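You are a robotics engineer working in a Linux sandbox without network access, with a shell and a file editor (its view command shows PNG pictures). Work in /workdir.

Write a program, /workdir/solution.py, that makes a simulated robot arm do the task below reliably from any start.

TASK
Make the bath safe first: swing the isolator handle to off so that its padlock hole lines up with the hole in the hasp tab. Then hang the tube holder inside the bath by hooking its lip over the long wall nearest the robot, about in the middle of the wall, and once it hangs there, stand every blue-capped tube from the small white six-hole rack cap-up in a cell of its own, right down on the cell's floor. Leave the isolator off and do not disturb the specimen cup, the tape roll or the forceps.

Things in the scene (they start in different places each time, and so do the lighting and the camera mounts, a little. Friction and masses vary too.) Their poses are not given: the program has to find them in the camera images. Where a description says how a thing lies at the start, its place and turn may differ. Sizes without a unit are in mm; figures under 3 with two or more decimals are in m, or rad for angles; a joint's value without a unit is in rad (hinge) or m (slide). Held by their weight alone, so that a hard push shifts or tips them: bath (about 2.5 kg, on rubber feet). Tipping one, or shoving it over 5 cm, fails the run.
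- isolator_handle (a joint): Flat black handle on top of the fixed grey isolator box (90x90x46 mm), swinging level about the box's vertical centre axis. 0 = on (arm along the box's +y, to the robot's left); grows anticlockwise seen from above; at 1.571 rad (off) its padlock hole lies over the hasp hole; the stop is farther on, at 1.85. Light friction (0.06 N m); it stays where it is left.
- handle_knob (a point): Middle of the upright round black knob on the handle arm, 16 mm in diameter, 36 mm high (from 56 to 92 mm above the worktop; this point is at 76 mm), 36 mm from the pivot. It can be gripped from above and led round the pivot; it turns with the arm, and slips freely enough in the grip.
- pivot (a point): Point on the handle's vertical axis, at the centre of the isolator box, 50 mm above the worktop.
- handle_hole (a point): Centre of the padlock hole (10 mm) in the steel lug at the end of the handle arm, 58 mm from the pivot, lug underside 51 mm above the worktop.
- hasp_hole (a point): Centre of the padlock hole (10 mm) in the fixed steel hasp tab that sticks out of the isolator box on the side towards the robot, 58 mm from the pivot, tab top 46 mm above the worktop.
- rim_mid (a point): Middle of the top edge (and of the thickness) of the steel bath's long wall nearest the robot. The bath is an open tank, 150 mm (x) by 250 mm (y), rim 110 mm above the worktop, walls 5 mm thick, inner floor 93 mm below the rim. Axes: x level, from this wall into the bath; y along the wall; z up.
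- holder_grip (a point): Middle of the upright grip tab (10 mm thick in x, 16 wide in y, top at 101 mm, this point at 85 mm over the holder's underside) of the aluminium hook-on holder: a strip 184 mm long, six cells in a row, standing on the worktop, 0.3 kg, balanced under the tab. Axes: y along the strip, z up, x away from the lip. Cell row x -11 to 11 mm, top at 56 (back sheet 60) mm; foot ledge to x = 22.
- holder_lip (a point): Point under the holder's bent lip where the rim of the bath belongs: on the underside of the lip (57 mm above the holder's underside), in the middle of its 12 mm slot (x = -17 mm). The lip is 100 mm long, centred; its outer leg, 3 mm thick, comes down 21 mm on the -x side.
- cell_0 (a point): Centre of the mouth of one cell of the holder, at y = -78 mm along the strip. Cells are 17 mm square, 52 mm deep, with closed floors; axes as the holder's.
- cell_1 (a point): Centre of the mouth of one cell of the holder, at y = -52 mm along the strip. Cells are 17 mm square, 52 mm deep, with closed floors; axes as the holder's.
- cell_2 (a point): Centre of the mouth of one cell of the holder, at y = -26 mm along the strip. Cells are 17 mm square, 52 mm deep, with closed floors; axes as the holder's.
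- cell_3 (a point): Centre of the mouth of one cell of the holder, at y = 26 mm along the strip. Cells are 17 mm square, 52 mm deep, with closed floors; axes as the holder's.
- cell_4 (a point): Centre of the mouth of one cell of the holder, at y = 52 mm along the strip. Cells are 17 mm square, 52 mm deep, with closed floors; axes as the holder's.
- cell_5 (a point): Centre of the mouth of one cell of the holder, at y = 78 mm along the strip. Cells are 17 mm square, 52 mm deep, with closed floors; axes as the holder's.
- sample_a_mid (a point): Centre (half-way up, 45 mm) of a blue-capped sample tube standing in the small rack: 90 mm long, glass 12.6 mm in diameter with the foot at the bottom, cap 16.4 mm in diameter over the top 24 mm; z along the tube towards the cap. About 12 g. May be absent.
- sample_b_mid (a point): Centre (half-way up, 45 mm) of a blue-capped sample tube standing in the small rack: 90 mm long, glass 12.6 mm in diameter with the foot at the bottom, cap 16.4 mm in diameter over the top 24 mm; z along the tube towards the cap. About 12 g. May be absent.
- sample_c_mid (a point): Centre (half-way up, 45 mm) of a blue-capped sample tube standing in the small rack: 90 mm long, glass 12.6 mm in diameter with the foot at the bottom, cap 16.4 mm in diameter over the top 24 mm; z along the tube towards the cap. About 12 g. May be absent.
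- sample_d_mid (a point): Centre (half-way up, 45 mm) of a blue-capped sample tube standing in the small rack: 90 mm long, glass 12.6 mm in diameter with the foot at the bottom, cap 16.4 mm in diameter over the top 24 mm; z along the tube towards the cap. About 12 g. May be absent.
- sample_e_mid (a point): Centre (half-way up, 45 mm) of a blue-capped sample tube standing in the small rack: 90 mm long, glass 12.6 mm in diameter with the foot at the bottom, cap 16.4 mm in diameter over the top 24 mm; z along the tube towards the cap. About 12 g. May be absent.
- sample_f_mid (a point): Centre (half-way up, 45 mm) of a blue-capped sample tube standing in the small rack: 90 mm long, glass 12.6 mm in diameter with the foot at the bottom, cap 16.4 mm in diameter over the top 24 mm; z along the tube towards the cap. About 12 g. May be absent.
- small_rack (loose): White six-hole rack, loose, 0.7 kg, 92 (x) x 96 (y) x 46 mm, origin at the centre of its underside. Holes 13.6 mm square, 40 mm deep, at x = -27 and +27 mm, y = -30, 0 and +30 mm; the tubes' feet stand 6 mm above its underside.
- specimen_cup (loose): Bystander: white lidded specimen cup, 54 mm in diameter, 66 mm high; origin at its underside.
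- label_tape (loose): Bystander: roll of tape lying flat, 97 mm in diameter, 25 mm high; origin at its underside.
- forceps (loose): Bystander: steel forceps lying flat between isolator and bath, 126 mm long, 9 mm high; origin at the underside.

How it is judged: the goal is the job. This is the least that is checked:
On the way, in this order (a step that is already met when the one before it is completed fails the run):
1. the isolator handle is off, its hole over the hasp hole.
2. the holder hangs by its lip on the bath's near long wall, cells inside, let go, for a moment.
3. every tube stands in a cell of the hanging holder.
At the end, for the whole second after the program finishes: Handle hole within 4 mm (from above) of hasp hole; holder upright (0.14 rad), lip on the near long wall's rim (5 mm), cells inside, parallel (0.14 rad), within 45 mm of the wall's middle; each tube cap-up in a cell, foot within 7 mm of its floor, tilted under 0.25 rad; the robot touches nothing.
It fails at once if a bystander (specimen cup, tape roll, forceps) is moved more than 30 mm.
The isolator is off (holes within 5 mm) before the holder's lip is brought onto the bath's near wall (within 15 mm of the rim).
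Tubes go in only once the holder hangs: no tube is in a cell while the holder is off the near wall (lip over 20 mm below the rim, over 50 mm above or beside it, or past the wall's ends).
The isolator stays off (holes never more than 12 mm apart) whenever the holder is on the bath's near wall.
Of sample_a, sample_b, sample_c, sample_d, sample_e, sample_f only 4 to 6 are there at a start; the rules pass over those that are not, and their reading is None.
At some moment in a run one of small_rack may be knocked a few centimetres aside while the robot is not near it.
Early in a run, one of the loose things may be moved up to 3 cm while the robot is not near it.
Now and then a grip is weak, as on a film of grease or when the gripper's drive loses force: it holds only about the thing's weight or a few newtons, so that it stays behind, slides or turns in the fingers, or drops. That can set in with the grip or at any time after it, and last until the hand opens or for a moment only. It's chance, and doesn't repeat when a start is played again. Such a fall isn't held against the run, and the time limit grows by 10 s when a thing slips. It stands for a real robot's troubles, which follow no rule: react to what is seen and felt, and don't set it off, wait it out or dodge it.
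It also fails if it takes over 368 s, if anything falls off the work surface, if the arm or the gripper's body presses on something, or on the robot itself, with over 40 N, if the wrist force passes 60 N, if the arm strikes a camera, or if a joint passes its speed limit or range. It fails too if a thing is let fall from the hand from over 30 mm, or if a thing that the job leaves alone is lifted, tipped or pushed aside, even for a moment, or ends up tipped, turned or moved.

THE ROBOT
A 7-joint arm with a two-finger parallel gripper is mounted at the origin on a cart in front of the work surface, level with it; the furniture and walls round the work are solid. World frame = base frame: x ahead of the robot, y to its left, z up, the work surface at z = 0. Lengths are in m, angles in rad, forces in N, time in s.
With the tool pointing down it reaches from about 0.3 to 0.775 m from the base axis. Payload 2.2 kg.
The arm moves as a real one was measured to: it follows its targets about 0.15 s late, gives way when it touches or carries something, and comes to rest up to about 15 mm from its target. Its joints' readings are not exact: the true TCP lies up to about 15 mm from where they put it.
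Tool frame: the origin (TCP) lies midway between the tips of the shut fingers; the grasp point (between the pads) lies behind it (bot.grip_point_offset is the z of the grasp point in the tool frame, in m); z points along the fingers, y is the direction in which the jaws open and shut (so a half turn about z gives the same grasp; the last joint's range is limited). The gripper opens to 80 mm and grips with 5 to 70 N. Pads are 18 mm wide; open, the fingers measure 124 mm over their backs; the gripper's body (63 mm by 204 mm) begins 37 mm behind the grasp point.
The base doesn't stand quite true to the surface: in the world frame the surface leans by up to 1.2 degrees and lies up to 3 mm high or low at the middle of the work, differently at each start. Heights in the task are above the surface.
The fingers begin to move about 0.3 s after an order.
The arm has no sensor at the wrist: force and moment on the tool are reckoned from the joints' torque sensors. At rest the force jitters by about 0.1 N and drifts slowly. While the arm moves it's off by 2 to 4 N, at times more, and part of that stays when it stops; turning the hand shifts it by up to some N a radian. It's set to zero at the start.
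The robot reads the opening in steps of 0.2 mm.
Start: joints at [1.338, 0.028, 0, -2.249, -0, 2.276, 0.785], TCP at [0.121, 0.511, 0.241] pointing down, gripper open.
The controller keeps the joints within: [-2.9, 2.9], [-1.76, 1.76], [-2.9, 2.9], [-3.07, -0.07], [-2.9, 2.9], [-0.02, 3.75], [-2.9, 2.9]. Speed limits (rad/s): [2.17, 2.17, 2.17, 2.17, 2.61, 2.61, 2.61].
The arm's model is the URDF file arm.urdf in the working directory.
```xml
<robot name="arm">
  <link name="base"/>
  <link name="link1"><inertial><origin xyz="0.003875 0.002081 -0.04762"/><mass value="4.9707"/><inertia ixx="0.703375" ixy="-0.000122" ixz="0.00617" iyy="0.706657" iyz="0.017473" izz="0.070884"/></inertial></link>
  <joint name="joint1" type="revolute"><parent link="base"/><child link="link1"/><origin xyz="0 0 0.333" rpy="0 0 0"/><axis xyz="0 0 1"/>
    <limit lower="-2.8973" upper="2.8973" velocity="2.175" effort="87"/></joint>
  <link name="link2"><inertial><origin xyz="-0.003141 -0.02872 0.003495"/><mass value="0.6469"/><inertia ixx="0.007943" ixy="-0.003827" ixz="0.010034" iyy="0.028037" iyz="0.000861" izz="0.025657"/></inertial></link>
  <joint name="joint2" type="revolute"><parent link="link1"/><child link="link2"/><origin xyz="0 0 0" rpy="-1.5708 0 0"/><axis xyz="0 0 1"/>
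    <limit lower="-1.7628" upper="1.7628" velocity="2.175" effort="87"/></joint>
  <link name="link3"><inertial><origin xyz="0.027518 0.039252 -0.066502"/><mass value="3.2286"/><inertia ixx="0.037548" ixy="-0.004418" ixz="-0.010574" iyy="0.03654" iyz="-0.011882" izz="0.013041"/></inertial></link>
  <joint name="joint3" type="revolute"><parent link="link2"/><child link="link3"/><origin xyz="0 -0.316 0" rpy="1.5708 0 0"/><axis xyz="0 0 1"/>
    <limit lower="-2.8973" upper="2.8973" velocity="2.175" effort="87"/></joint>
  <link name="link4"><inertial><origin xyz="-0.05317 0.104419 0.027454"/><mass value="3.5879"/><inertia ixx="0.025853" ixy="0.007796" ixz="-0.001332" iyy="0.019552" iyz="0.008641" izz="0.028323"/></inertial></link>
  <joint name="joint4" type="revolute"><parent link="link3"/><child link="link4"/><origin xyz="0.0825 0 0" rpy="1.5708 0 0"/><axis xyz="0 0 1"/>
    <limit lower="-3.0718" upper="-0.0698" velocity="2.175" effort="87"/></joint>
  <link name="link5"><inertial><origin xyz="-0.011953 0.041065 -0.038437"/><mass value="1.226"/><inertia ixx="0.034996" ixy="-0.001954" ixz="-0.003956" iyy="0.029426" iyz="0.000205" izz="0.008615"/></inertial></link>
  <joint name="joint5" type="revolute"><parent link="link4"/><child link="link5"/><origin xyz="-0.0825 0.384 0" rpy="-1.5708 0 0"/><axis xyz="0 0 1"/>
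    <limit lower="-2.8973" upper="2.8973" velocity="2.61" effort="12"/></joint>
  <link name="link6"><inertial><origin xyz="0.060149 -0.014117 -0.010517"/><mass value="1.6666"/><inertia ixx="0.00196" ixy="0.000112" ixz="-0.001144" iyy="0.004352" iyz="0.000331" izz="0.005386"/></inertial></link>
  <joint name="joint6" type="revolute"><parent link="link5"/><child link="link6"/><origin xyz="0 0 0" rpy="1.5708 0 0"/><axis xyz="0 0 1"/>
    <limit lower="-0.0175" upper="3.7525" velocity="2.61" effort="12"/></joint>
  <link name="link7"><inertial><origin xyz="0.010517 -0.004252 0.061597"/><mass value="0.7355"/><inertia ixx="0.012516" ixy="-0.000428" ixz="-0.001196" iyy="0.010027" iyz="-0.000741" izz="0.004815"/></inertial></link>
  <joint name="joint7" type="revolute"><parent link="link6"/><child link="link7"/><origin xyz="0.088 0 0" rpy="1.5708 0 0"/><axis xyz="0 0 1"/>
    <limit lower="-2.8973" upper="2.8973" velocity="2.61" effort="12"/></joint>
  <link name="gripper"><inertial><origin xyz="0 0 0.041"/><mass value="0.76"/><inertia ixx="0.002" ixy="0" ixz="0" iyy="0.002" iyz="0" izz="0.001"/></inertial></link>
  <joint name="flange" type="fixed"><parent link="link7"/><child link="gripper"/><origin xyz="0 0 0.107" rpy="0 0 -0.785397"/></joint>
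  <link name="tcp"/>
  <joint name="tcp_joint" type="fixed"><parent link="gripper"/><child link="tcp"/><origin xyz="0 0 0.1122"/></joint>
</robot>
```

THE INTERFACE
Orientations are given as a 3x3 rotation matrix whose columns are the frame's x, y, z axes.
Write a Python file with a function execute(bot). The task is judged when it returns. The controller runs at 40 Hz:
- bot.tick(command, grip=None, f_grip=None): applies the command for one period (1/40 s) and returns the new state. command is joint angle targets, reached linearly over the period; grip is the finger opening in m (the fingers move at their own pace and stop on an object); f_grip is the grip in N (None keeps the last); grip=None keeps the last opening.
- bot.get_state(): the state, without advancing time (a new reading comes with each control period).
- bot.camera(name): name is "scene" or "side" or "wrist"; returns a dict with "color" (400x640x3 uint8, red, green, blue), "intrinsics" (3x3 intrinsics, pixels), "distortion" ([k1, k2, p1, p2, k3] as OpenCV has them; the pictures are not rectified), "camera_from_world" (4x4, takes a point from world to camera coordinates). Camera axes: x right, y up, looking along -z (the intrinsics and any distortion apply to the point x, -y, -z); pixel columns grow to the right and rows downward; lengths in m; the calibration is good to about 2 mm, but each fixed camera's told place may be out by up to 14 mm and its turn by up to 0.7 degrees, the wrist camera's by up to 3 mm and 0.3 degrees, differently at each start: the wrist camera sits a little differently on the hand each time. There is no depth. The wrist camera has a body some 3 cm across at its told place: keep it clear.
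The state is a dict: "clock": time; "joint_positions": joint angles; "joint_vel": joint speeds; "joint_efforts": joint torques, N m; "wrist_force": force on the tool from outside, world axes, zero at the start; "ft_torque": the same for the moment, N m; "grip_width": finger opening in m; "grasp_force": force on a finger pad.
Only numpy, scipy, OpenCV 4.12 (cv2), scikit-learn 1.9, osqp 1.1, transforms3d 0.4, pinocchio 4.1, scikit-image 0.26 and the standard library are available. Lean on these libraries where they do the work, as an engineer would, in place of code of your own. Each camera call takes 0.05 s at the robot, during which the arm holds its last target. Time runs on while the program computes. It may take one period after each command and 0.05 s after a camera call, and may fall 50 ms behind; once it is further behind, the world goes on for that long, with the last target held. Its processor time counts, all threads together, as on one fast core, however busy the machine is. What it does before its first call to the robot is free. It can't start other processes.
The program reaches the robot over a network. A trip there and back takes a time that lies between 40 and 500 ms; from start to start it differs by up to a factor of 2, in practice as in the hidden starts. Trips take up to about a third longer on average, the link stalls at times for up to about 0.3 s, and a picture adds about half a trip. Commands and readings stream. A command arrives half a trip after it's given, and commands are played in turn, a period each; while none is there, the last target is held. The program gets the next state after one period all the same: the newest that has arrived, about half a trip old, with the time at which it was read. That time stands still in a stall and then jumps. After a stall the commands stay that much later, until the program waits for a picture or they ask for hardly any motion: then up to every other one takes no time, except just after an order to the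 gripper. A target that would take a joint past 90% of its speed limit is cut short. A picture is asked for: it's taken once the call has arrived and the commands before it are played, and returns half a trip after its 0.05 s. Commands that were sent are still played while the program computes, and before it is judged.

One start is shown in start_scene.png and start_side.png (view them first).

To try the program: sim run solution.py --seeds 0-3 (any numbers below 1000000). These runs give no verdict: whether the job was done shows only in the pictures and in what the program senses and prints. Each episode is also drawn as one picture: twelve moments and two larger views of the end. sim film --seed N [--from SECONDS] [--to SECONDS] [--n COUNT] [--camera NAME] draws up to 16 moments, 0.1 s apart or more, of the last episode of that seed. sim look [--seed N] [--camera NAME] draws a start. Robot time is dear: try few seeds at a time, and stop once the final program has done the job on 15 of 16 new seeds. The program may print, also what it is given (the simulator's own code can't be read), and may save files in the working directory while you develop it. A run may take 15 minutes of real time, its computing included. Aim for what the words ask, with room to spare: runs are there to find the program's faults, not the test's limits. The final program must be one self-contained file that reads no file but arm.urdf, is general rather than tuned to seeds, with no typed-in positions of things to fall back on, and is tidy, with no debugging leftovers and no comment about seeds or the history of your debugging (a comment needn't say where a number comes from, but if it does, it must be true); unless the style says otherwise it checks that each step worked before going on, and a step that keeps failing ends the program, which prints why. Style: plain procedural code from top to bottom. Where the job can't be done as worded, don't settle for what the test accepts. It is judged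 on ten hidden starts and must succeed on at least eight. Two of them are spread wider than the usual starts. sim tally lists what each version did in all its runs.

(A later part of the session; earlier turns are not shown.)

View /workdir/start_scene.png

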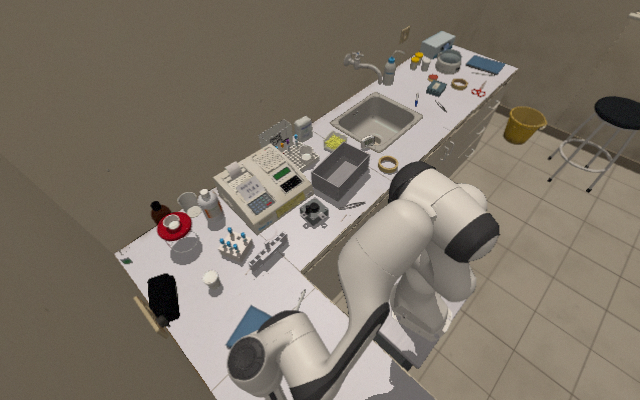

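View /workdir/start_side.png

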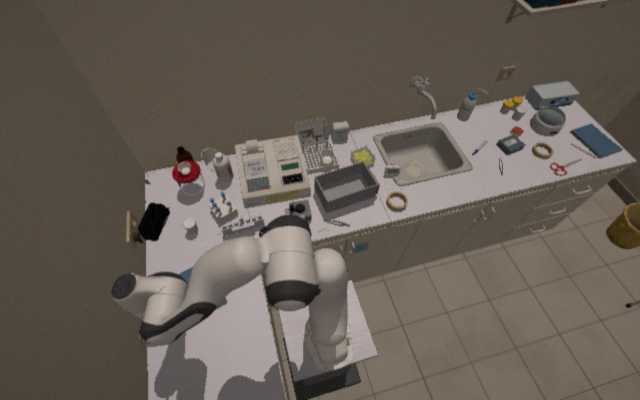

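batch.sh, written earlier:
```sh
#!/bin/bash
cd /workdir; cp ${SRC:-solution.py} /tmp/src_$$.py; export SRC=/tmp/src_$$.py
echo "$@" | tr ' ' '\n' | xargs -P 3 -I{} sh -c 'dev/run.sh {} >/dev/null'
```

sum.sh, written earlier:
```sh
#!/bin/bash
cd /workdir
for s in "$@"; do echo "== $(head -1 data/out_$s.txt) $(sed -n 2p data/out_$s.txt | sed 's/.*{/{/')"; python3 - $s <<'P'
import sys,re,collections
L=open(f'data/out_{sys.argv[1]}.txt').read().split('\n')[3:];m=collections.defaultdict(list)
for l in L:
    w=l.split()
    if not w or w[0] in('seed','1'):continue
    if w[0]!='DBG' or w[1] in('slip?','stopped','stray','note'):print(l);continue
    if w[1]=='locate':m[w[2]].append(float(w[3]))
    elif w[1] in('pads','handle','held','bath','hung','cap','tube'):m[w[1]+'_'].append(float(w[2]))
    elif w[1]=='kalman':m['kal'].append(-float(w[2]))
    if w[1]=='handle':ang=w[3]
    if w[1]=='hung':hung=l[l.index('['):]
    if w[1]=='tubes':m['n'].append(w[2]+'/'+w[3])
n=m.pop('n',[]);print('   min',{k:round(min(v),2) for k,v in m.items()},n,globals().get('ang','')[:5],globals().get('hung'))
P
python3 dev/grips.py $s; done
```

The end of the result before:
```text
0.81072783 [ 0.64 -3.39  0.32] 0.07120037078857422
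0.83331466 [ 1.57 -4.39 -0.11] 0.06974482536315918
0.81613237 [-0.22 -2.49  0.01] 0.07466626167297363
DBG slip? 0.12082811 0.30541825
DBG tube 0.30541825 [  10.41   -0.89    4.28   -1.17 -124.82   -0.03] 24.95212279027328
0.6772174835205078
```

```bash
cd /workdir && python3 - <<'E'
import sys,time; sys.path.insert(0,'/workdir/dev')
from ov import *
log,pics,fits=load(31)
f0=[f for f in fits if f['n']==54][0];v=view_of(pics[54]);h0=inv(f0['tool'])@f0['guess']
f1=[f for f in fits if f['n']==59 and f['shape']=='TUBE_ENDS'][-1];h1=inv(f1['tool'])@f1['pose']
print(h0,h1,apart(h0@frame(*CAP_MIDDLE),h1@frame(*CAP_MIDDLE))*1e3)
spread = 1.5 * MM, 0.7 * MM, 2 * MM, 0.005, 0.02, 1e-3
print(fit_tube(v,TUBE_ENDS,v.tool@h1,spread).score)
for sl in range(-9,22,3):
    c=[fit_tube(v,CAP,v.tool@h0@frame(x=s*MM,z=-sl*MM),spread) for s in (-3,0,3)]
    print(sl,[(round(float(x.score),2),(apart(v.tool@h0@frame(*CAP_MIDDLE),x.pose@frame(*CAP_MIDDLE))[[0,2]]*1e3).round(1)) for x in c], fit_tube(v,TUBE_ENDS,v.tool@h0@frame(z=-sl*MM),spread).score)
E
```

```text
[[ 0.47 -0.   -0.88  0.07]
 [ 0.   -1.    0.   -0.  ]
 [-0.88 -0.   -0.47  0.03]
 [ 0.    0.    0.    1.  ]] [[ 0.43  0.01 -0.9   0.06]
 [ 0.   -1.   -0.01  0.  ]
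 [-0.9   0.   -0.43  0.03]
 [ 0.    0.    0.    1.  ]] [ -4.52  -2.17   5.66  -7.87 -50.71  -0.18]
0.7050404
-9 [(0.03, array([-3.1,  9.4])), (0.22, array([0.8, 8.8])), (0.28, array([3.1, 9. ]))] 0.2413655
-6 [(0.28, array([-2.9,  5.5])), (0.58, array([0.5, 4. ])), (0.32, array([3.1, 6.4]))] 0.24867377
-3 [(0.09, array([-2.6,  3.2])), (0.56, array([0.9, 3.8])), (0.56, array([3. , 3.1]))] 0.26502854
0 [(0.14, array([-2.6, -0. ])), (0.15, array([-0.2,  0.5])), (0.3, array([3., 0.]))] 0.12082811
3 [(0.13, array([-2.6, -3. ])), (0.09, array([-0.3, -3. ])), (0.16, array([ 3.1, -2.9]))] 0.038401935
6 [(0.15, array([-2.6, -5.9])), (0.15, array([-0.3, -6.1])), (0.12, array([ 3.1, -6.1]))] 0.056159616
9 [(0.2, array([ -2.6, -10.3])), (0.15, array([-0.3, -9.3])), (0.14, array([  3.7, -10.1]))] 0.06389438
12 [(0.21, array([ -2.6, -12. ])), (0.2, array([ -0.3, -12.5])), (0.02, array([  3.1, -12. ]))] 0.092423454
15 [(0.11, array([ -2.5, -14.3])), (0.13, array([  0.2, -14.8])), (0.13, array([  2.5, -15.2]))] 0.067017056
18 [(0.18, array([ -3.1, -18. ])), (0.18, array([  0.1, -17.9])), (0.16, array([  2.4, -17.8]))] 0.09164273
21 [(0.06, array([ -3.1, -21. ])), (0.13, array([  0.2, -19.5])), (0.13, array([  2.6, -19.8]))] 0.077046186
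```

```bash
cd /workdir && PYTHONPATH=dev python3 - <<'E'
from ed import *
rep('''        slid = [view.tool @ held @ frame(z=-slide * MM) for slide in range(-9, 22, 3)]
        cap = best_of(fit_tube(view, CAP, T @ frame(x=shift * MM), spread) for T in slid for shift in (-3, 0, 3))
''','''        slid = [view.tool @ held @ frame(x * MM, 0, z * MM) for x in range(-6, 7, 3) for z in range(-21, 10, 3)]
        cap = best_of(fit_tube(view, CAP, T, spread) for T in slid)
''')
save()
E
python3 - <<'E'
import sys,time; sys.path.insert(0,'/workdir/dev')
from ov import *
log,pics,fits=load(31)
f=[f for f in fits if f['n']==54][0];v=view_of(pics[54]);t=time.time()
tube_in_hand(rstate(pics[54]),v,inv(v.tool)@f['guess']);print(time.time()-t)
E
sed -i 's/doubt=np.eye(22)\*1e-10,//' dev/ov.py
dev/batch.sh 40 41 42 43 44 45; dev/sum.sh 40 41 42 43 44 45
```

```text
DBG slip? 0.12082811 0.4448626
DBG tube 0.4448626 [ 6.38 -1.06  9.29 -2.65 -2.53 -0.  ] 24.95212279027328
1.466400146484375
== seed 40: ran (168.76 s, 6.76 s of it while the program computed) {'wrist_N': 4.87, 'joint_speed': 0.59}
    DBG note cluster 4 [0.61 0.3 ]
    Done: the isolator is off, the holder hangs in the bath, and its cells hold all 4 tubes.
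   min {'pads_': 0.92, 'kal': -6.2, 'isolator': 0.69, 'handle_': 0.63, 'bath': 0.91, 'holder': 0.8, 'held_': 0.68, 'bath_': 0.92, 'hung_': 0.75, 'cap_': 0.76, 'tube_': 0.64} ['4/0', '3/1', '2/2', '1/3', '0/4'] 1.562 [  3.62  -0.08   0.08   0.75 137.11  -0.4 ]
40 19s:F20.0-20.0/w15.5-15.5 42s:F60.0-60.0/w9.6-9.6 66s:F25.0-25.0/w15.7-15.7 92s:F25.0-25.0/w15.7-15.7 118s:F25.0-25.0/w15.7-15.7 143s:F25.0-25.0/w15.7-15.7
== seed 41: ran (231.82 s, 6.86 s of it while the program computed) {'wrist_N': 5.29, 'joint_speed': 0.6}
    DBG note cluster 6 [0.62 0.3 ]
    Done: the isolator is off, the holder hangs in the bath, and its cells hold all 6 tubes.
   min {'pads_': 0.93, 'kal': -64.7, 'isolator': 0.68, 'handle_': 0.64, 'bath': 0.88, 'holder': 0.68, 'held_': 0.63, 'bath_': 0.78, 'hung_': 0.6, 'cap_': 0.73, 'tube_': 0.66} ['6/0', '5/1', '5/1', '4/2', '3/3', '2/4', '1/5', '0/6'] 1.554 [  3.51  -0.72   0.07  -0.94 135.82  -0.97]
41 18s:F20.0-20.0/w15.5-15.5 40s:F60.0-60.0/w9.6-9.6 67s:F25.0-25.0/w15.7-15.7 95s:F0.0-0.3/w0.5-16.4 104s:F25.0-25.0/w15.7-15.7 130s:F25.0-25.0/w15.7-15.7 156s:F25.0-25.0/w15.7-15.7 181s:F25.0-25.0/w15.7-15.7 206s:F25.0-25.0/w15.7-15.7
== seed 42: ran (40.78 s, 4.85 s of it while the program computed) {'wrist_N': 2.55, 'joint_speed': 0.54}
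    DBG note cluster 6 [0.6  0.29]
    Stopped: the holder is no longer to be seen where it was.
   min {'pads_': 0.93, 'kal': -2.7, 'isolator': 0.71, 'handle_': 0.75, 'bath': 0.94, 'holder': 0.22} [] 1.559 None
42 20s:F20.0-20.0/w15.5-15.5
== seed 43: ran (172.47 s, 6.49 s of it while the program computed) {'wrist_N': 4.25, 'joint_speed': 0.6}
    DBG note cluster 4 [0.6  0.33]
    Done: the isolator is off, the holder hangs in the bath, and its cells hold all 4 tubes.
   min {'pads_': 0.91, 'kal': -8.6, 'isolator': 0.68, 'handle_': 0.79, 'bath': 0.96, 'holder': 0.8, 'held_': 0.7, 'bath_': 0.91, 'hung_': 0.81, 'cap_': 0.69, 'tube_': 0.68} ['4/0', '3/1', '2/2', '1/3', '0/4'] 1.561 [  3.61  -0.56   0.23  -2.31 132.26  -0.29]
43 21s:F20.0-20.0/w15.5-15.5 43s:F60.0-60.0/w9.6-9.6 70s:F25.0-25.0/w15.7-15.7 96s:F25.0-25.0/w15.7-15.7 121s:F25.0-25.0/w15.7-15.7 146s:F25.0-25.0/w15.7-15.7
== seed 44: ran (168.23 s, 5.62 s of it while the program computed) {'wrist_N': 4.54, 'joint_speed': 0.6}
    DBG note cluster 4 [0.61 0.31]
    Done: the isolator is off, the holder hangs in the bath, and its cells hold all 4 tubes.
   min {'pads_': 0.93, 'kal': -6.8, 'isolator': 0.76, 'handle_': 0.69, 'bath': 0.97, 'holder': 0.83, 'held_': 0.79, 'bath_': 0.91, 'hung_': 0.86, 'cap_': 0.77, 'tube_': 0.61} ['4/0', '3/1', '2/2', '1/3', '0/4'] 1.565 [  3.42  -0.38  -0.29   1.12 133.33  -0.71]
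44 19s:F20.0-20.0/w15.5-15.5 40s:F60.0-60.0/w9.6-9.6 68s:F25.0-25.0/w15.7-15.7 93s:F25.0-25.0/w15.7-15.7 117s:F25.0-25.0/w15.7-15.7 143s:F25.0-25.0/w15.7-15.7
== seed 45: ran (206.52 s, 7.4 s of it while the program computed) {'wrist_N': 3.15, 'joint_speed': 0.6}
    DBG note cluster 6 [0.6  0.31]
    Done: the isolator is off, the holder hangs in the bath, and its cells hold all 6 tubes.
   min {'pads_': 0.94, 'kal': -4.9, 'isolator': 0.72, 'handle_': 0.75, 'bath': 0.9, 'holder': 0.7, 'held_': 0.72, 'bath_': 0.65, 'hung_': 0.65, 'cap_': 0.69, 'tube_': 0.61} ['6/0', '5/1', '4/2', '3/3', '2/4', '1/5', '0/6'] 1.559 [  3.17  -0.1   -0.06  -0.07 133.32  -2.13]
45 19s:F20.0-20.0/w15.5-15.5 40s:F60.0-60.0/w9.6-9.6 64s:F25.0-25.0/w15.7-15.7 90s:F3.8-25.0/w15.7-16.2 114s:F25.0-25.0/w15.7-15.7 138s:F25.0-25.0/w15.7-15.7 161s:F25.0-25.0/w15.7-15.7 183s:F25.0-25.0/w15.7-15.7
```

```bash
cd /workdir && cat data/out_42.txt; head -42 data/out_41.txt; grep hung data/out_4[0135].txt | awk '{print $1,$4,$(NF-1)}' | tr '\n' ' '; python3 dev/show.py data/run_42.pkl "[1,2,9,10]"
```

View /tmp/a.png

```text
seed 42: ran (40.78 s, 4.85 s of it while the program computed)
  peaks (forces smoothed over 0.04 s; joint_speed as a share of its limit): {'wrist_N': 2.55, 'joint_speed': 0.54}
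  printed:
    DBG pads 0.9330856 [-0.62 -0.99 -0.68  0.93 -1.   -0.04]
    DBG kalman 0.0 [0.]
    DBG survey isolator 0.52 0.79 [0.49 0.07 0.01]
    DBG kalman 0.2 [0. 0.]
    DBG survey bath 0.75 0.96 [ 0.57 -0.31  0.01]
    DBG kalman 1.0 [0. 1. 0.]
    DBG survey holder 0.57 0.77 [0.49 0.31 0.01]
    DBG kalman 1.5 [0. 2. 1. 2.]
    DBG note cluster 6 [0.6  0.29]
    DBG locate isolator 0.87574625 [  0.55   5.48   1.21   1.3   -9.97 -10.43]
    DBG kalman 1.6 [0. 2. 2. 1. 1.]
    DBG handle 0.88681626 0.04707595135445836 14.0167
    DBG locate isolator 0.72625536 [ 0.93 -1.25 -0.49 -8.49 -2.03 -1.72]
    DBG kalman 2.5 [0. 3. 1. 2. 2. 2.]
    DBG hold 0.01551 19.999971985816956
    DBG locate isolator 0.708239 [-0.18  0.32 -0.08  4.55 -2.41  0.78]
    DBG kalman 2.7 [0. 3. 1. 2. 2. 2. 1.]
    DBG locate isolator 0.8645876 [-0.13  0.14  0.52 -3.25  0.85  1.15]
    DBG kalman 2.7 [0. 3. 1. 2. 1. 2. 1. 1.]
    DBG handle 0.75305796 1.559310652937931 30.0417
    DBG locate bath 0.9448072 [ 3.76 -1.96 -0.43  1.6   3.37 -5.92]
    DBG kalman 2.7 [1. 2. 2. 2. 1. 3. 1. 1. 0.]
    DBG locate holder 0.24913104 [ -1.69 -32.06  -6.1  -13.22   8.96 -37.72]
    DBG locate holder 0.21787366 [-118.33 -109.85    0.7    -0.34    5.84  -72.31]
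    Stopped: the holder is no longer to be seen where it was.
seed 42 drawn, picture: /workdir/pics/film_36_42.png
1 run
seed 41: ran (231.82 s, 6.86 s of it while the program computed)
  peaks (forces smoothed over 0.04 s; joint_speed as a share of its limit): {'wrist_N': 5.29, 'joint_speed': 0.6}
  printed:
    DBG pads 0.9297125 [ 1.6   0.14 -2.55 -1.3  -3.16  1.52]
    DBG kalman 0.3 [0.]
    DBG survey isolator 0.54 0.84 [ 0.5  -0.09  0.01]
    DBG kalman 0.8 [0. 1.]
    DBG survey bath 0.75 0.69 [ 0.54 -0.33  0.01]
    DBG kalman 1.6 [0. 2. 0.]
    DBG survey holder 0.5 0.72 [ 0.48  0.31 -0.  ]
    DBG kalman 0.8 [0. 1. 0. 0.]
    DBG note cluster 6 [0.62 0.3 ]
    DBG locate isolator 0.8832262 [  1.43  -3.64  -2.2  -17.43  -9.56   7.14]
    DBG kalman 3.8 [1. 1. 4. 0. 3.]
    DBG handle 0.63898736 0.12409425649513425 13.325
    DBG locate isolator 0.73635554 [  1.61  -0.65   0.44 -18.3   -8.65   0.17]
    DBG kalman 7.8 [0. 1. 8. 1. 2. 7.]
    DBG hold 0.01551 20.00031352043152
    DBG locate isolator 0.68226856 [ 0.19  0.65  0.07  0.57 -9.58  0.37]
    DBG kalman 10.8 [ 0.  1. 11.  1.  1.  5.  2.]
    DBG locate isolator 0.8725487 [-0.08 -0.07  0.29  0.03 -1.63  0.58]
    DBG kalman 11.1 [ 0.  1. 11.  2.  0.  5.  2.  0.]
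    DBG handle 0.6759068 1.5540523816792728 28.725
    DBG locate bath 0.8801747 [ 4.69  9.81  1.47 -7.99  0.13 -9.2 ]
    DBG kalman 64.7 [ 0.  1. 65.  1.  0.  3.  2.  0.  2.]
    DBG locate holder 0.7714444 [19.44  3.97  1.01  1.91  2.78 -5.97]
    DBG kalman 64.0 [ 0.  1. 64.  1.  0.  4.  2.  0.  2.  0.]
    DBG locate holder 0.6762274 [-0.47 -0.    0.04 -0.54  6.7   1.53]
    DBG kalman 62.3 [ 0.  1. 62.  1.  0.  5.  3.  0.  2.  0.  2.]
    DBG hold 0.009635 59.999810457229614
    DBG held 0.6329049 [-0.29  0.02 -0.29 -1.51 -1.05 -1.71]
    DBG held 0.6396331 [  0.38  -0.31   1.6  -12.27  -7.37  -0.94]
    DBG bath 0.9311268 [-1.49 -0.72 -0.12  0.16 -2.76 -3.63]
    DBG held 0.64090925 [-0.02  0.9  -0.54 15.1   2.57  3.01]
    DBG bath 0.83062756 [ 0.07 -0.2  -0.1   0.66 -2.67 -0.21]
    DBG held 0.67534584 [ 0.08 -0.6  -0.09 -8.31 -1.49 -1.29]
    DBG down [-2.8  -0.8   0.93 -8.24 -1.68 -1.47]
    DBG bath 0.86303264 [-0.46  0.05  0.26 -0.58 -2.2  -0.41]
    DBG hung 0.74497443 [-2.54 -0.62  0.9  -1.36 30.23  0.27]
    DBG caps [0.84 0.92 0.8  0.59 0.76 0.58]
    DBG tubes 6 0
    DBG cap 0.851751 [ 0.09  0.05 -0.33] 1.0999999999999996
data/out_40.txt: 0.8549497 130.44 data/out_40.txt: 0.8858524 126.72 data/out_40.txt: 0.85210925 127.38 data/out_40.txt: 0.88620013 127.19 data/out_40.txt: 0.83903086 129.53 data/out_40.txt: 0.8468176 126.45 data/out_40.txt: 0.842554 137.9 data/out_40.txt: 0.754587 131.74 data/out_40.txt: 0.82750815 -0.4 data/out_41.txt: 0.74497443 30.23 data/out_41.txt: 0.77246577 13.65 data/out_41.txt: 0.72623694 32.69 data/out_41.txt: 0.712073 18.5 data/out_41.txt: 0.7607402 126.31 data/out_41.txt: 0.7578282 122.9 data/out_41.txt: 0.77324605 127.11 data/out_41.txt: 0.7096775 126.32 data/out_41.txt: 0.7622752 -0.8 data/out_41.txt: 0.68447864 120.54 data/out_41.txt: 0.7710632 127.04 data/out_41.txt: 0.59645915 124.3 data/out_41.txt: 0.7551388 135.82 data/out_43.txt: 0.8705715 129.72 data/out_43.txt: 0.89558655 129.09 data/out_43.txt: 0.8825063 130.66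 data/out_43.txt: 0.8850462 126.13 data/out_43.txt: 0.8537231 127.01 data/out_43.txt: 0.8670264 124.97 data/out_43.txt: 0.8791662 -0.2 data/out_43.txt: 0.81025726 125.26 data/out_43.txt: 0.88052785 132.26 data/out_45.txt: 0.9515031 29.63 data/out_45.txt: 0.89852947 10. data/out_45.txt: 0.912837 28.95 data/out_45.txt: 0.878401 8.41 data/out_45.txt: 0.89731854 29.31 data/out_45.txt: 0.78199476 19.8 data/out_45.txt: 0.8421312 132.59 data/out_45.txt: 0.681366 125.08 data/out_45.txt: 0.83389246 -0.6 data/out_45.txt: 0.6525688 92. data/out_45.txt: 0.8340924 133.67 data/out_45.txt: 0.65016085 133.97 data/out_45.txt: 0.8368575 133.32
```

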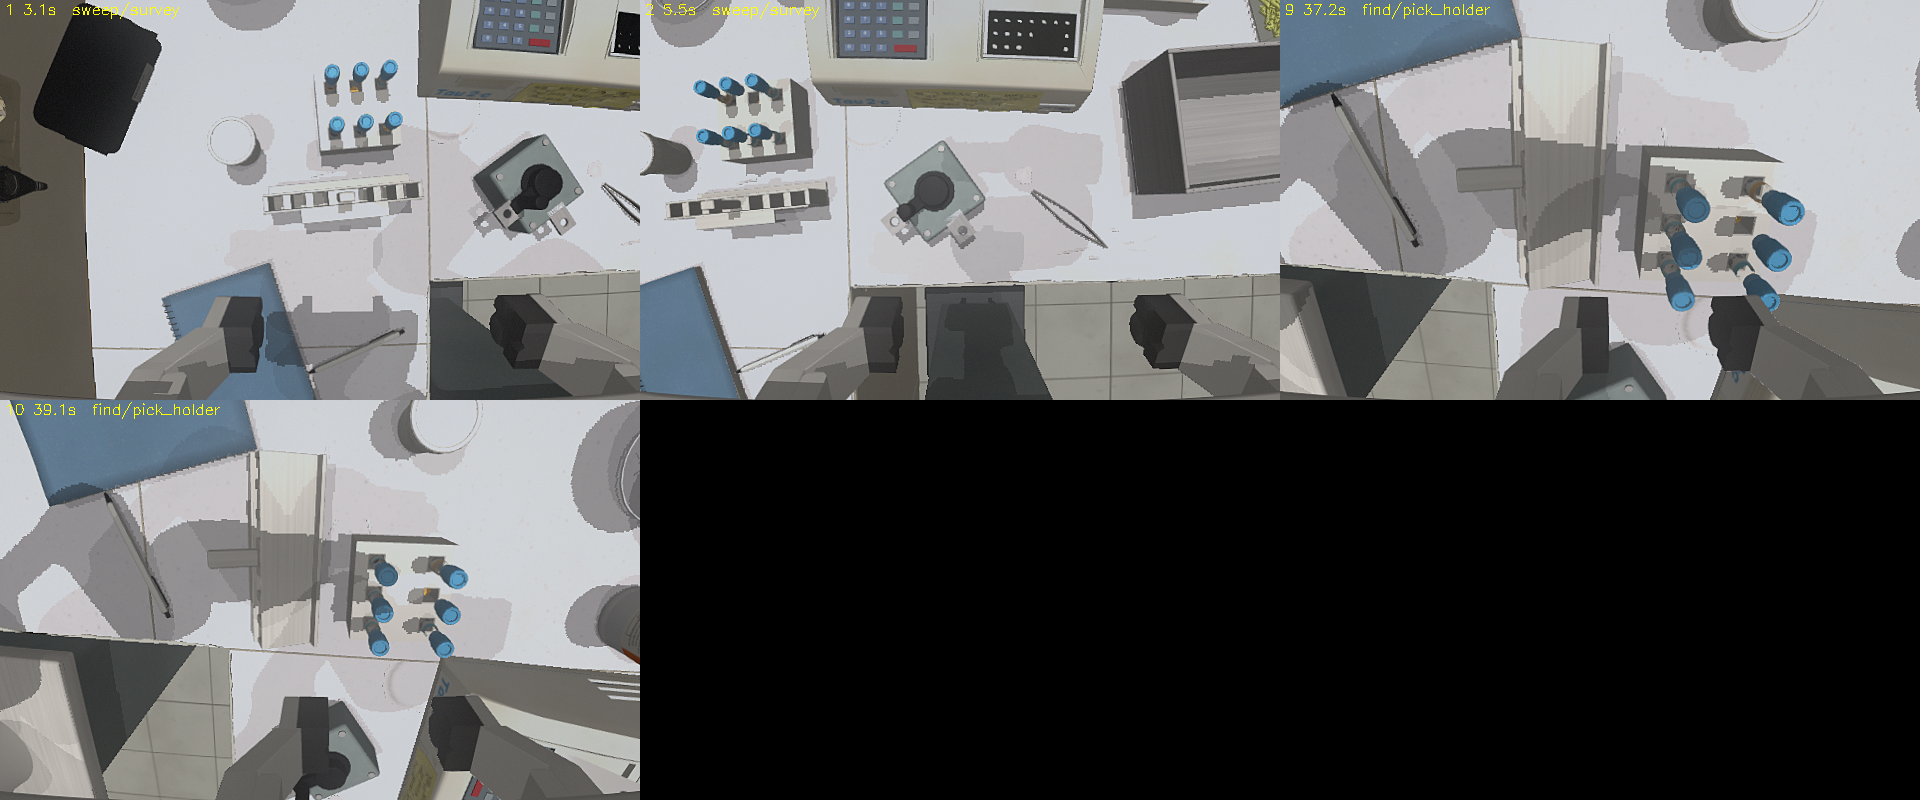

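```bash
cd /workdir && sim film --seed 42 --from 6 --to 36 --n 16 --camera side; python3 dev/show.py data/run_42.pkl "[3,4,5,6,7,8]"
```

View /tmp/a.png

```text
picture: /workdir/pics/part_1_42.png
```

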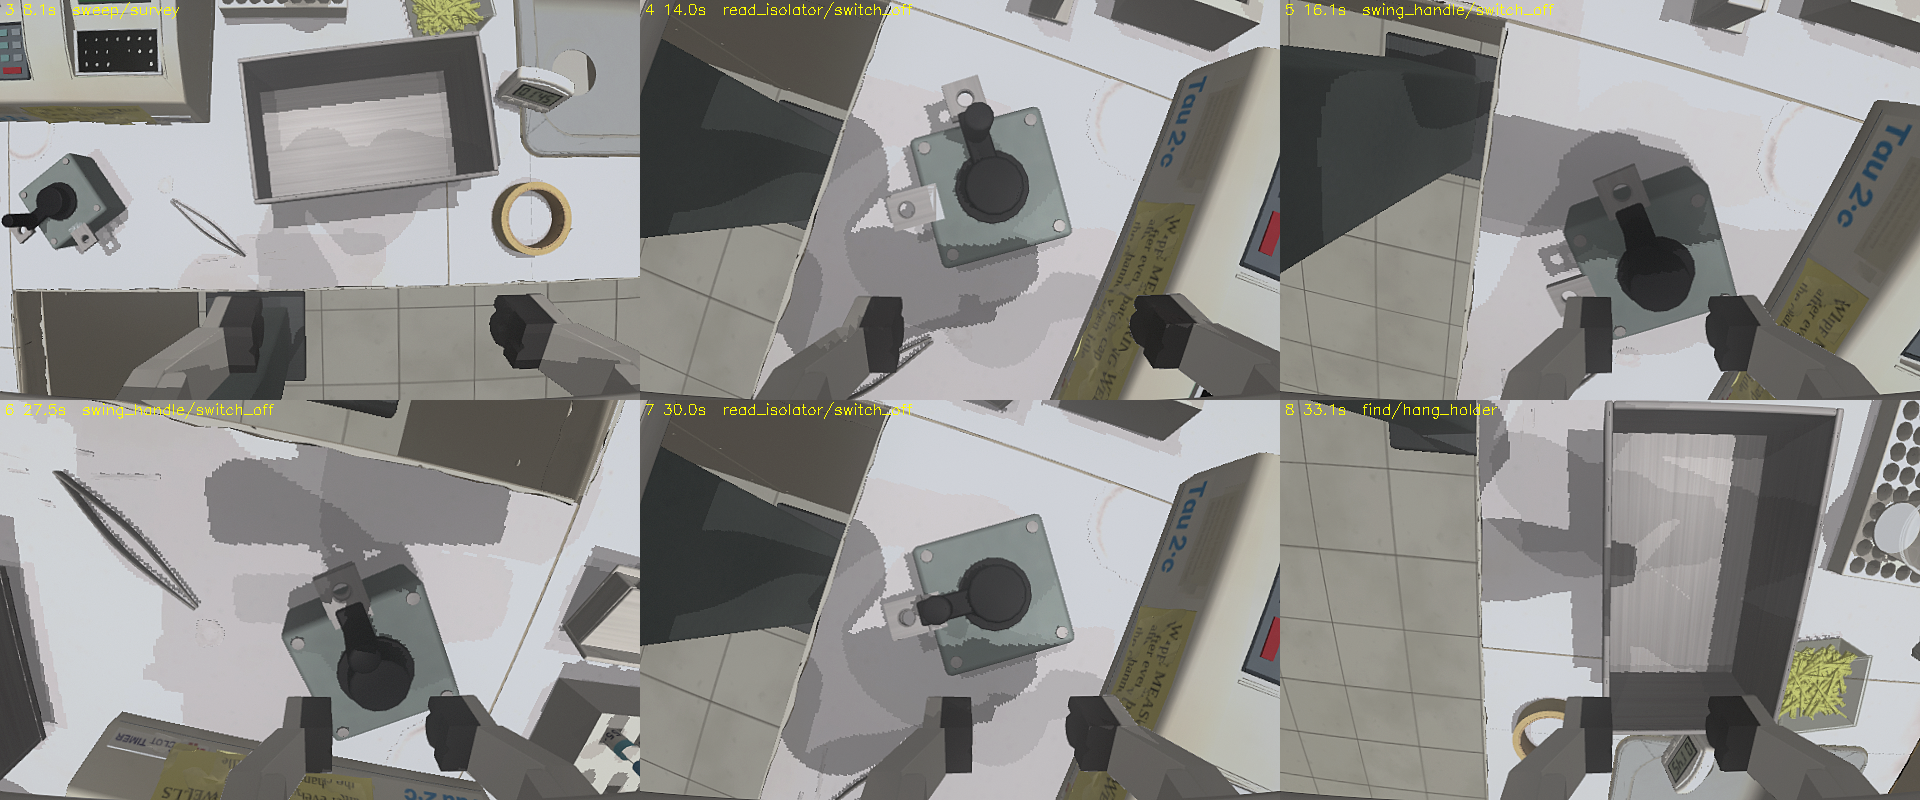

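View /workdir/pics/part_1_42.png

```bash
cd /workdir && python3 - <<'E'
import sys; sys.path.insert(0,'/workdir/dev')
from ov import *
log,pics,fits=load(42);p=pics[7];H=pics[4]['places']['holder']
for c,st,k in log[::20]:
    if 15<st['clock']<28:
        T=tool_pose(p['belief'],np.array(st['joint_positions']))
        body=apply(T,np.array([(x,y,-46) for x in(-32,32) for y in(-102,102)])*MM)
        print(round(st['clock'],1),T[:3,3]*1e3,'body max y, min z',body[:,1].max().round(3),body[:,2].min().round(3),np.array(st['wrist_force']))
print(H[:3,3],yaw_of(H))
E
```

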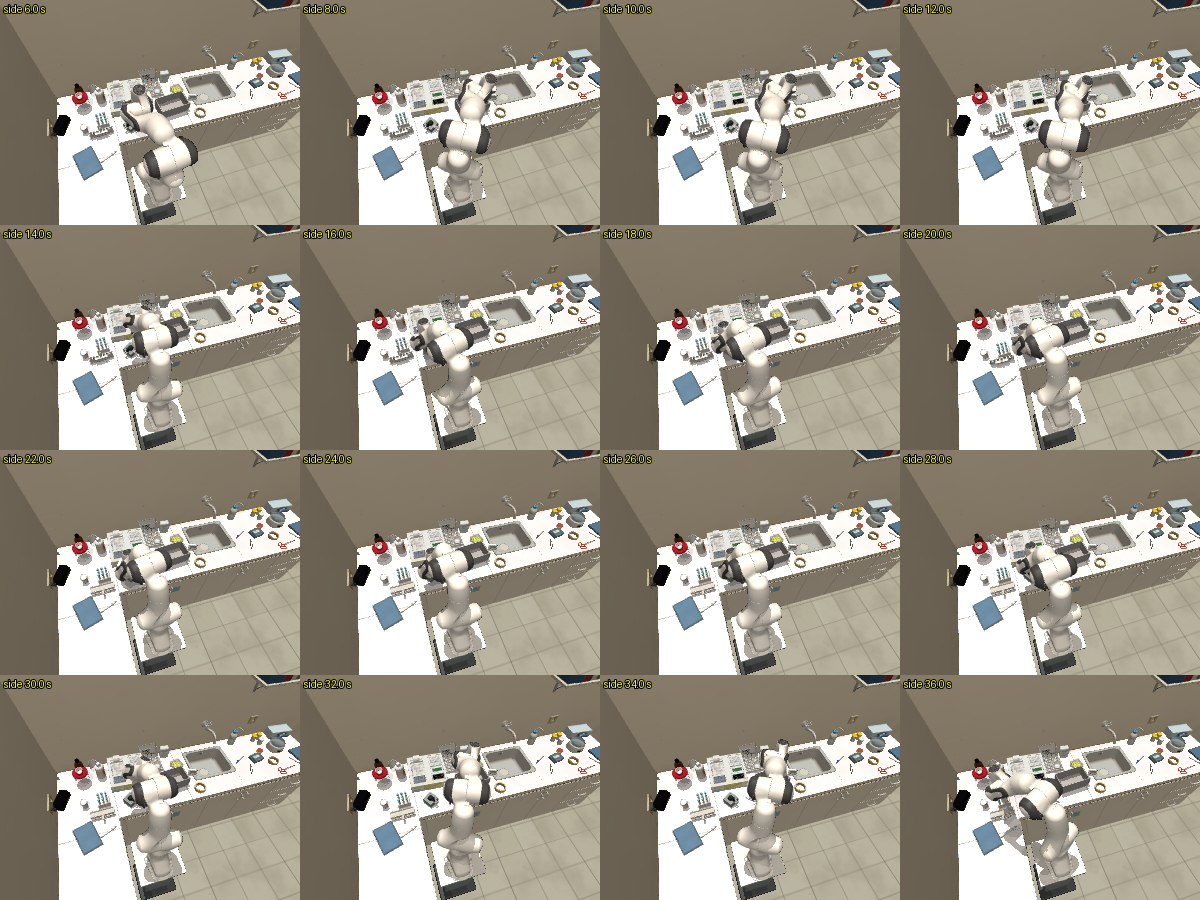

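```text
15.5 [469.67  97.89 131.07] body max y, min z 0.153 0.176 [ 0.06 -1.26 -0.6 ]
16.3 [466.33 103.7  129.63] body max y, min z 0.16 0.175 [-0.59 -0.81  0.18]
16.8 [466.05 103.57 120.01] body max y, min z 0.16 0.166 [ 0.07 -1.02  1.37]
17.3 [467.4  103.31  99.94] body max y, min z 0.16 0.146 [-0.79  0.7  -0.19]
17.8 [467.18 103.19  99.79] body max y, min z 0.16 0.146 [-0.7   0.71 -0.2 ]
18.3 [467.11 103.11  99.73] body max y, min z 0.16 0.146 [-0.53  0.84 -0.23]
18.8 [467.41 103.21  85.49] body max y, min z 0.16 0.131 [ 0.19 -0.58 -0.18]
19.3 [466.98 103.05  75.11] body max y, min z 0.16 0.121 [ 0.33 -1.03 -0.62]
19.8 [467.08 103.07  75.17] body max y, min z 0.16 0.121 [ 0.44 -1.11 -0.7 ]
20.3 [467.07 103.07  75.17] body max y, min z 0.16 0.121 [-0.85 -0.69  0.03]
20.8 [467.03 103.06  75.15] body max y, min z 0.16 0.121 [-0.02 -0.4   0.31]
21.3 [462.83  99.44  75.11] body max y, min z 0.17 0.121 [-0.21  0.38 -0.89]
21.8 [454.22  85.41  75.06] body max y, min z 0.184 0.121 [-0.96  0.33  1.41]
22.3 [453.12  66.29  75.04] body max y, min z 0.172 0.121 [-0.35 -0.01 -0.92]
22.8 [457.33  55.43  75.01] body max y, min z 0.161 0.121 [ 0.63 -1.36 -0.93]
23.3 [458.31  53.84  75.01] body max y, min z 0.16 0.121 [ 0.28 -2.31 -0.53]
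23.8 [458.32  53.83  75.  ] body max y, min z 0.16 0.121 [ 0.35 -2.21 -0.33]
24.3 [458.35  53.8   75.01] body max y, min z 0.16 0.121 [-0.26 -2.13  0.15]
24.8 [458.35  53.8   75.01] body max y, min z 0.16 0.121 [-0.23 -2.15  0.13]
25.3 [458.35  53.8   75.01] body max y, min z 0.16 0.121 [-0.22 -2.2   0.11]
25.8 [458.35  53.8   75.01] body max y, min z 0.16 0.121 [ 0.28 -2.02 -0.48]
26.3 [457.53  53.6   76.18] body max y, min z 0.16 0.122 [ 0.16 -1.34 -1.22]
26.8 [458.42  53.74 121.28] body max y, min z 0.16 0.167 [ 0.79 -0.97 -0.67]
27.7 [458.1   53.8  129.99] body max y, min z 0.16 0.176 [-0.4  -1.14 -1.66]
[0.48 0.31 0.  ] 0.07679569915684432
```

```bash
cd /workdir && sim film --seed 42 --from 18 --to 21.8 --n 16 --camera scene && python3 - <<'E'
import cv2,glob,os,numpy as np
f=max(glob.glob('/workdir/pics/part_*_42.png'),key=os.path.getmtime);im=cv2.imread(f)
t=[cv2.resize(im[r*225+110:r*225+185,c*300+60:c*300+160],None,fx=4,fy=4,interpolation=cv2.INTER_CUBIC) for r in range(4) for c in range(4)]
cv2.imwrite('/tmp/a.png',np.vstack([np.hstack(t[i*4:i*4+4]) for i in range(4)]))
E
python3 - <<'E'
import sys; sys.path.insert(0,'/workdir/dev')
from ov import *
import glob
for f in sorted(glob.glob('/workdir/data/fits_*.pkl')):
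    s=f.split('_')[-1][:-4]
    try:
        log,pics,fits=load(s)
        H=[p['places']['holder'] for p in pics if 'holder' in p.get('places',{})][0]
        rk=[p['rack'] for p in pics if p.get('rack') is not None][0]
        first=[i for i,p in enumerate(pics) if p['stack'][1]=='tubes_in_rack']
        later=pics[first[0]+1]['rack'] if first else rk*np.nan
        print(s,'rack in holder frame',apply(inv(H),(*rk,0))[:2]*1e3,'moved by first look',(later-rk)*1e3)
    except Exception as e: pass
E
```

View /tmp/a.png

```text
picture: /workdir/pics/part_2_42.png
10 rack in holder frame [139.95  11.82] moved by first look [-14.02  -0.04]
17 rack in holder frame [174.36  81.35] moved by first look [-39.29 -29.4 ]
21 rack in holder frame [170.75  29.86] moved by first look [-44.13 -47.  ]
26 rack in holder frame [138.23 -57.  ] moved by first look [ 35.49 -21.04]
27 rack in holder frame [128.35 -86.85] moved by first look [-16.93   3.6 ]
31 rack in holder frame [134.45  68.56] moved by first look [-48.09  -3.84]
32 rack in holder frame [219.27   8.18] moved by first look [-28.16  40.4 ]
40 rack in holder frame [154.67  20.49] moved by first look [-4.89 59.69]
41 rack in holder frame [138.33  -4.74] moved by first look [-6.93 -3.01]
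42 rack in holder frame [115.52 -26.11] moved by first look [nan nan]
43 rack in holder frame [128.67  61.32] moved by first look [-71.48   4.68]
44 rack in holder frame [122.32 -61.9 ] moved by first look [-31.02 -30.14]
45 rack in holder frame [150.54  -5.08] moved by first look [-24.37 -49.79]
6 rack in holder frame [177.33 113.23] moved by first look [-12.84  32.39]
```

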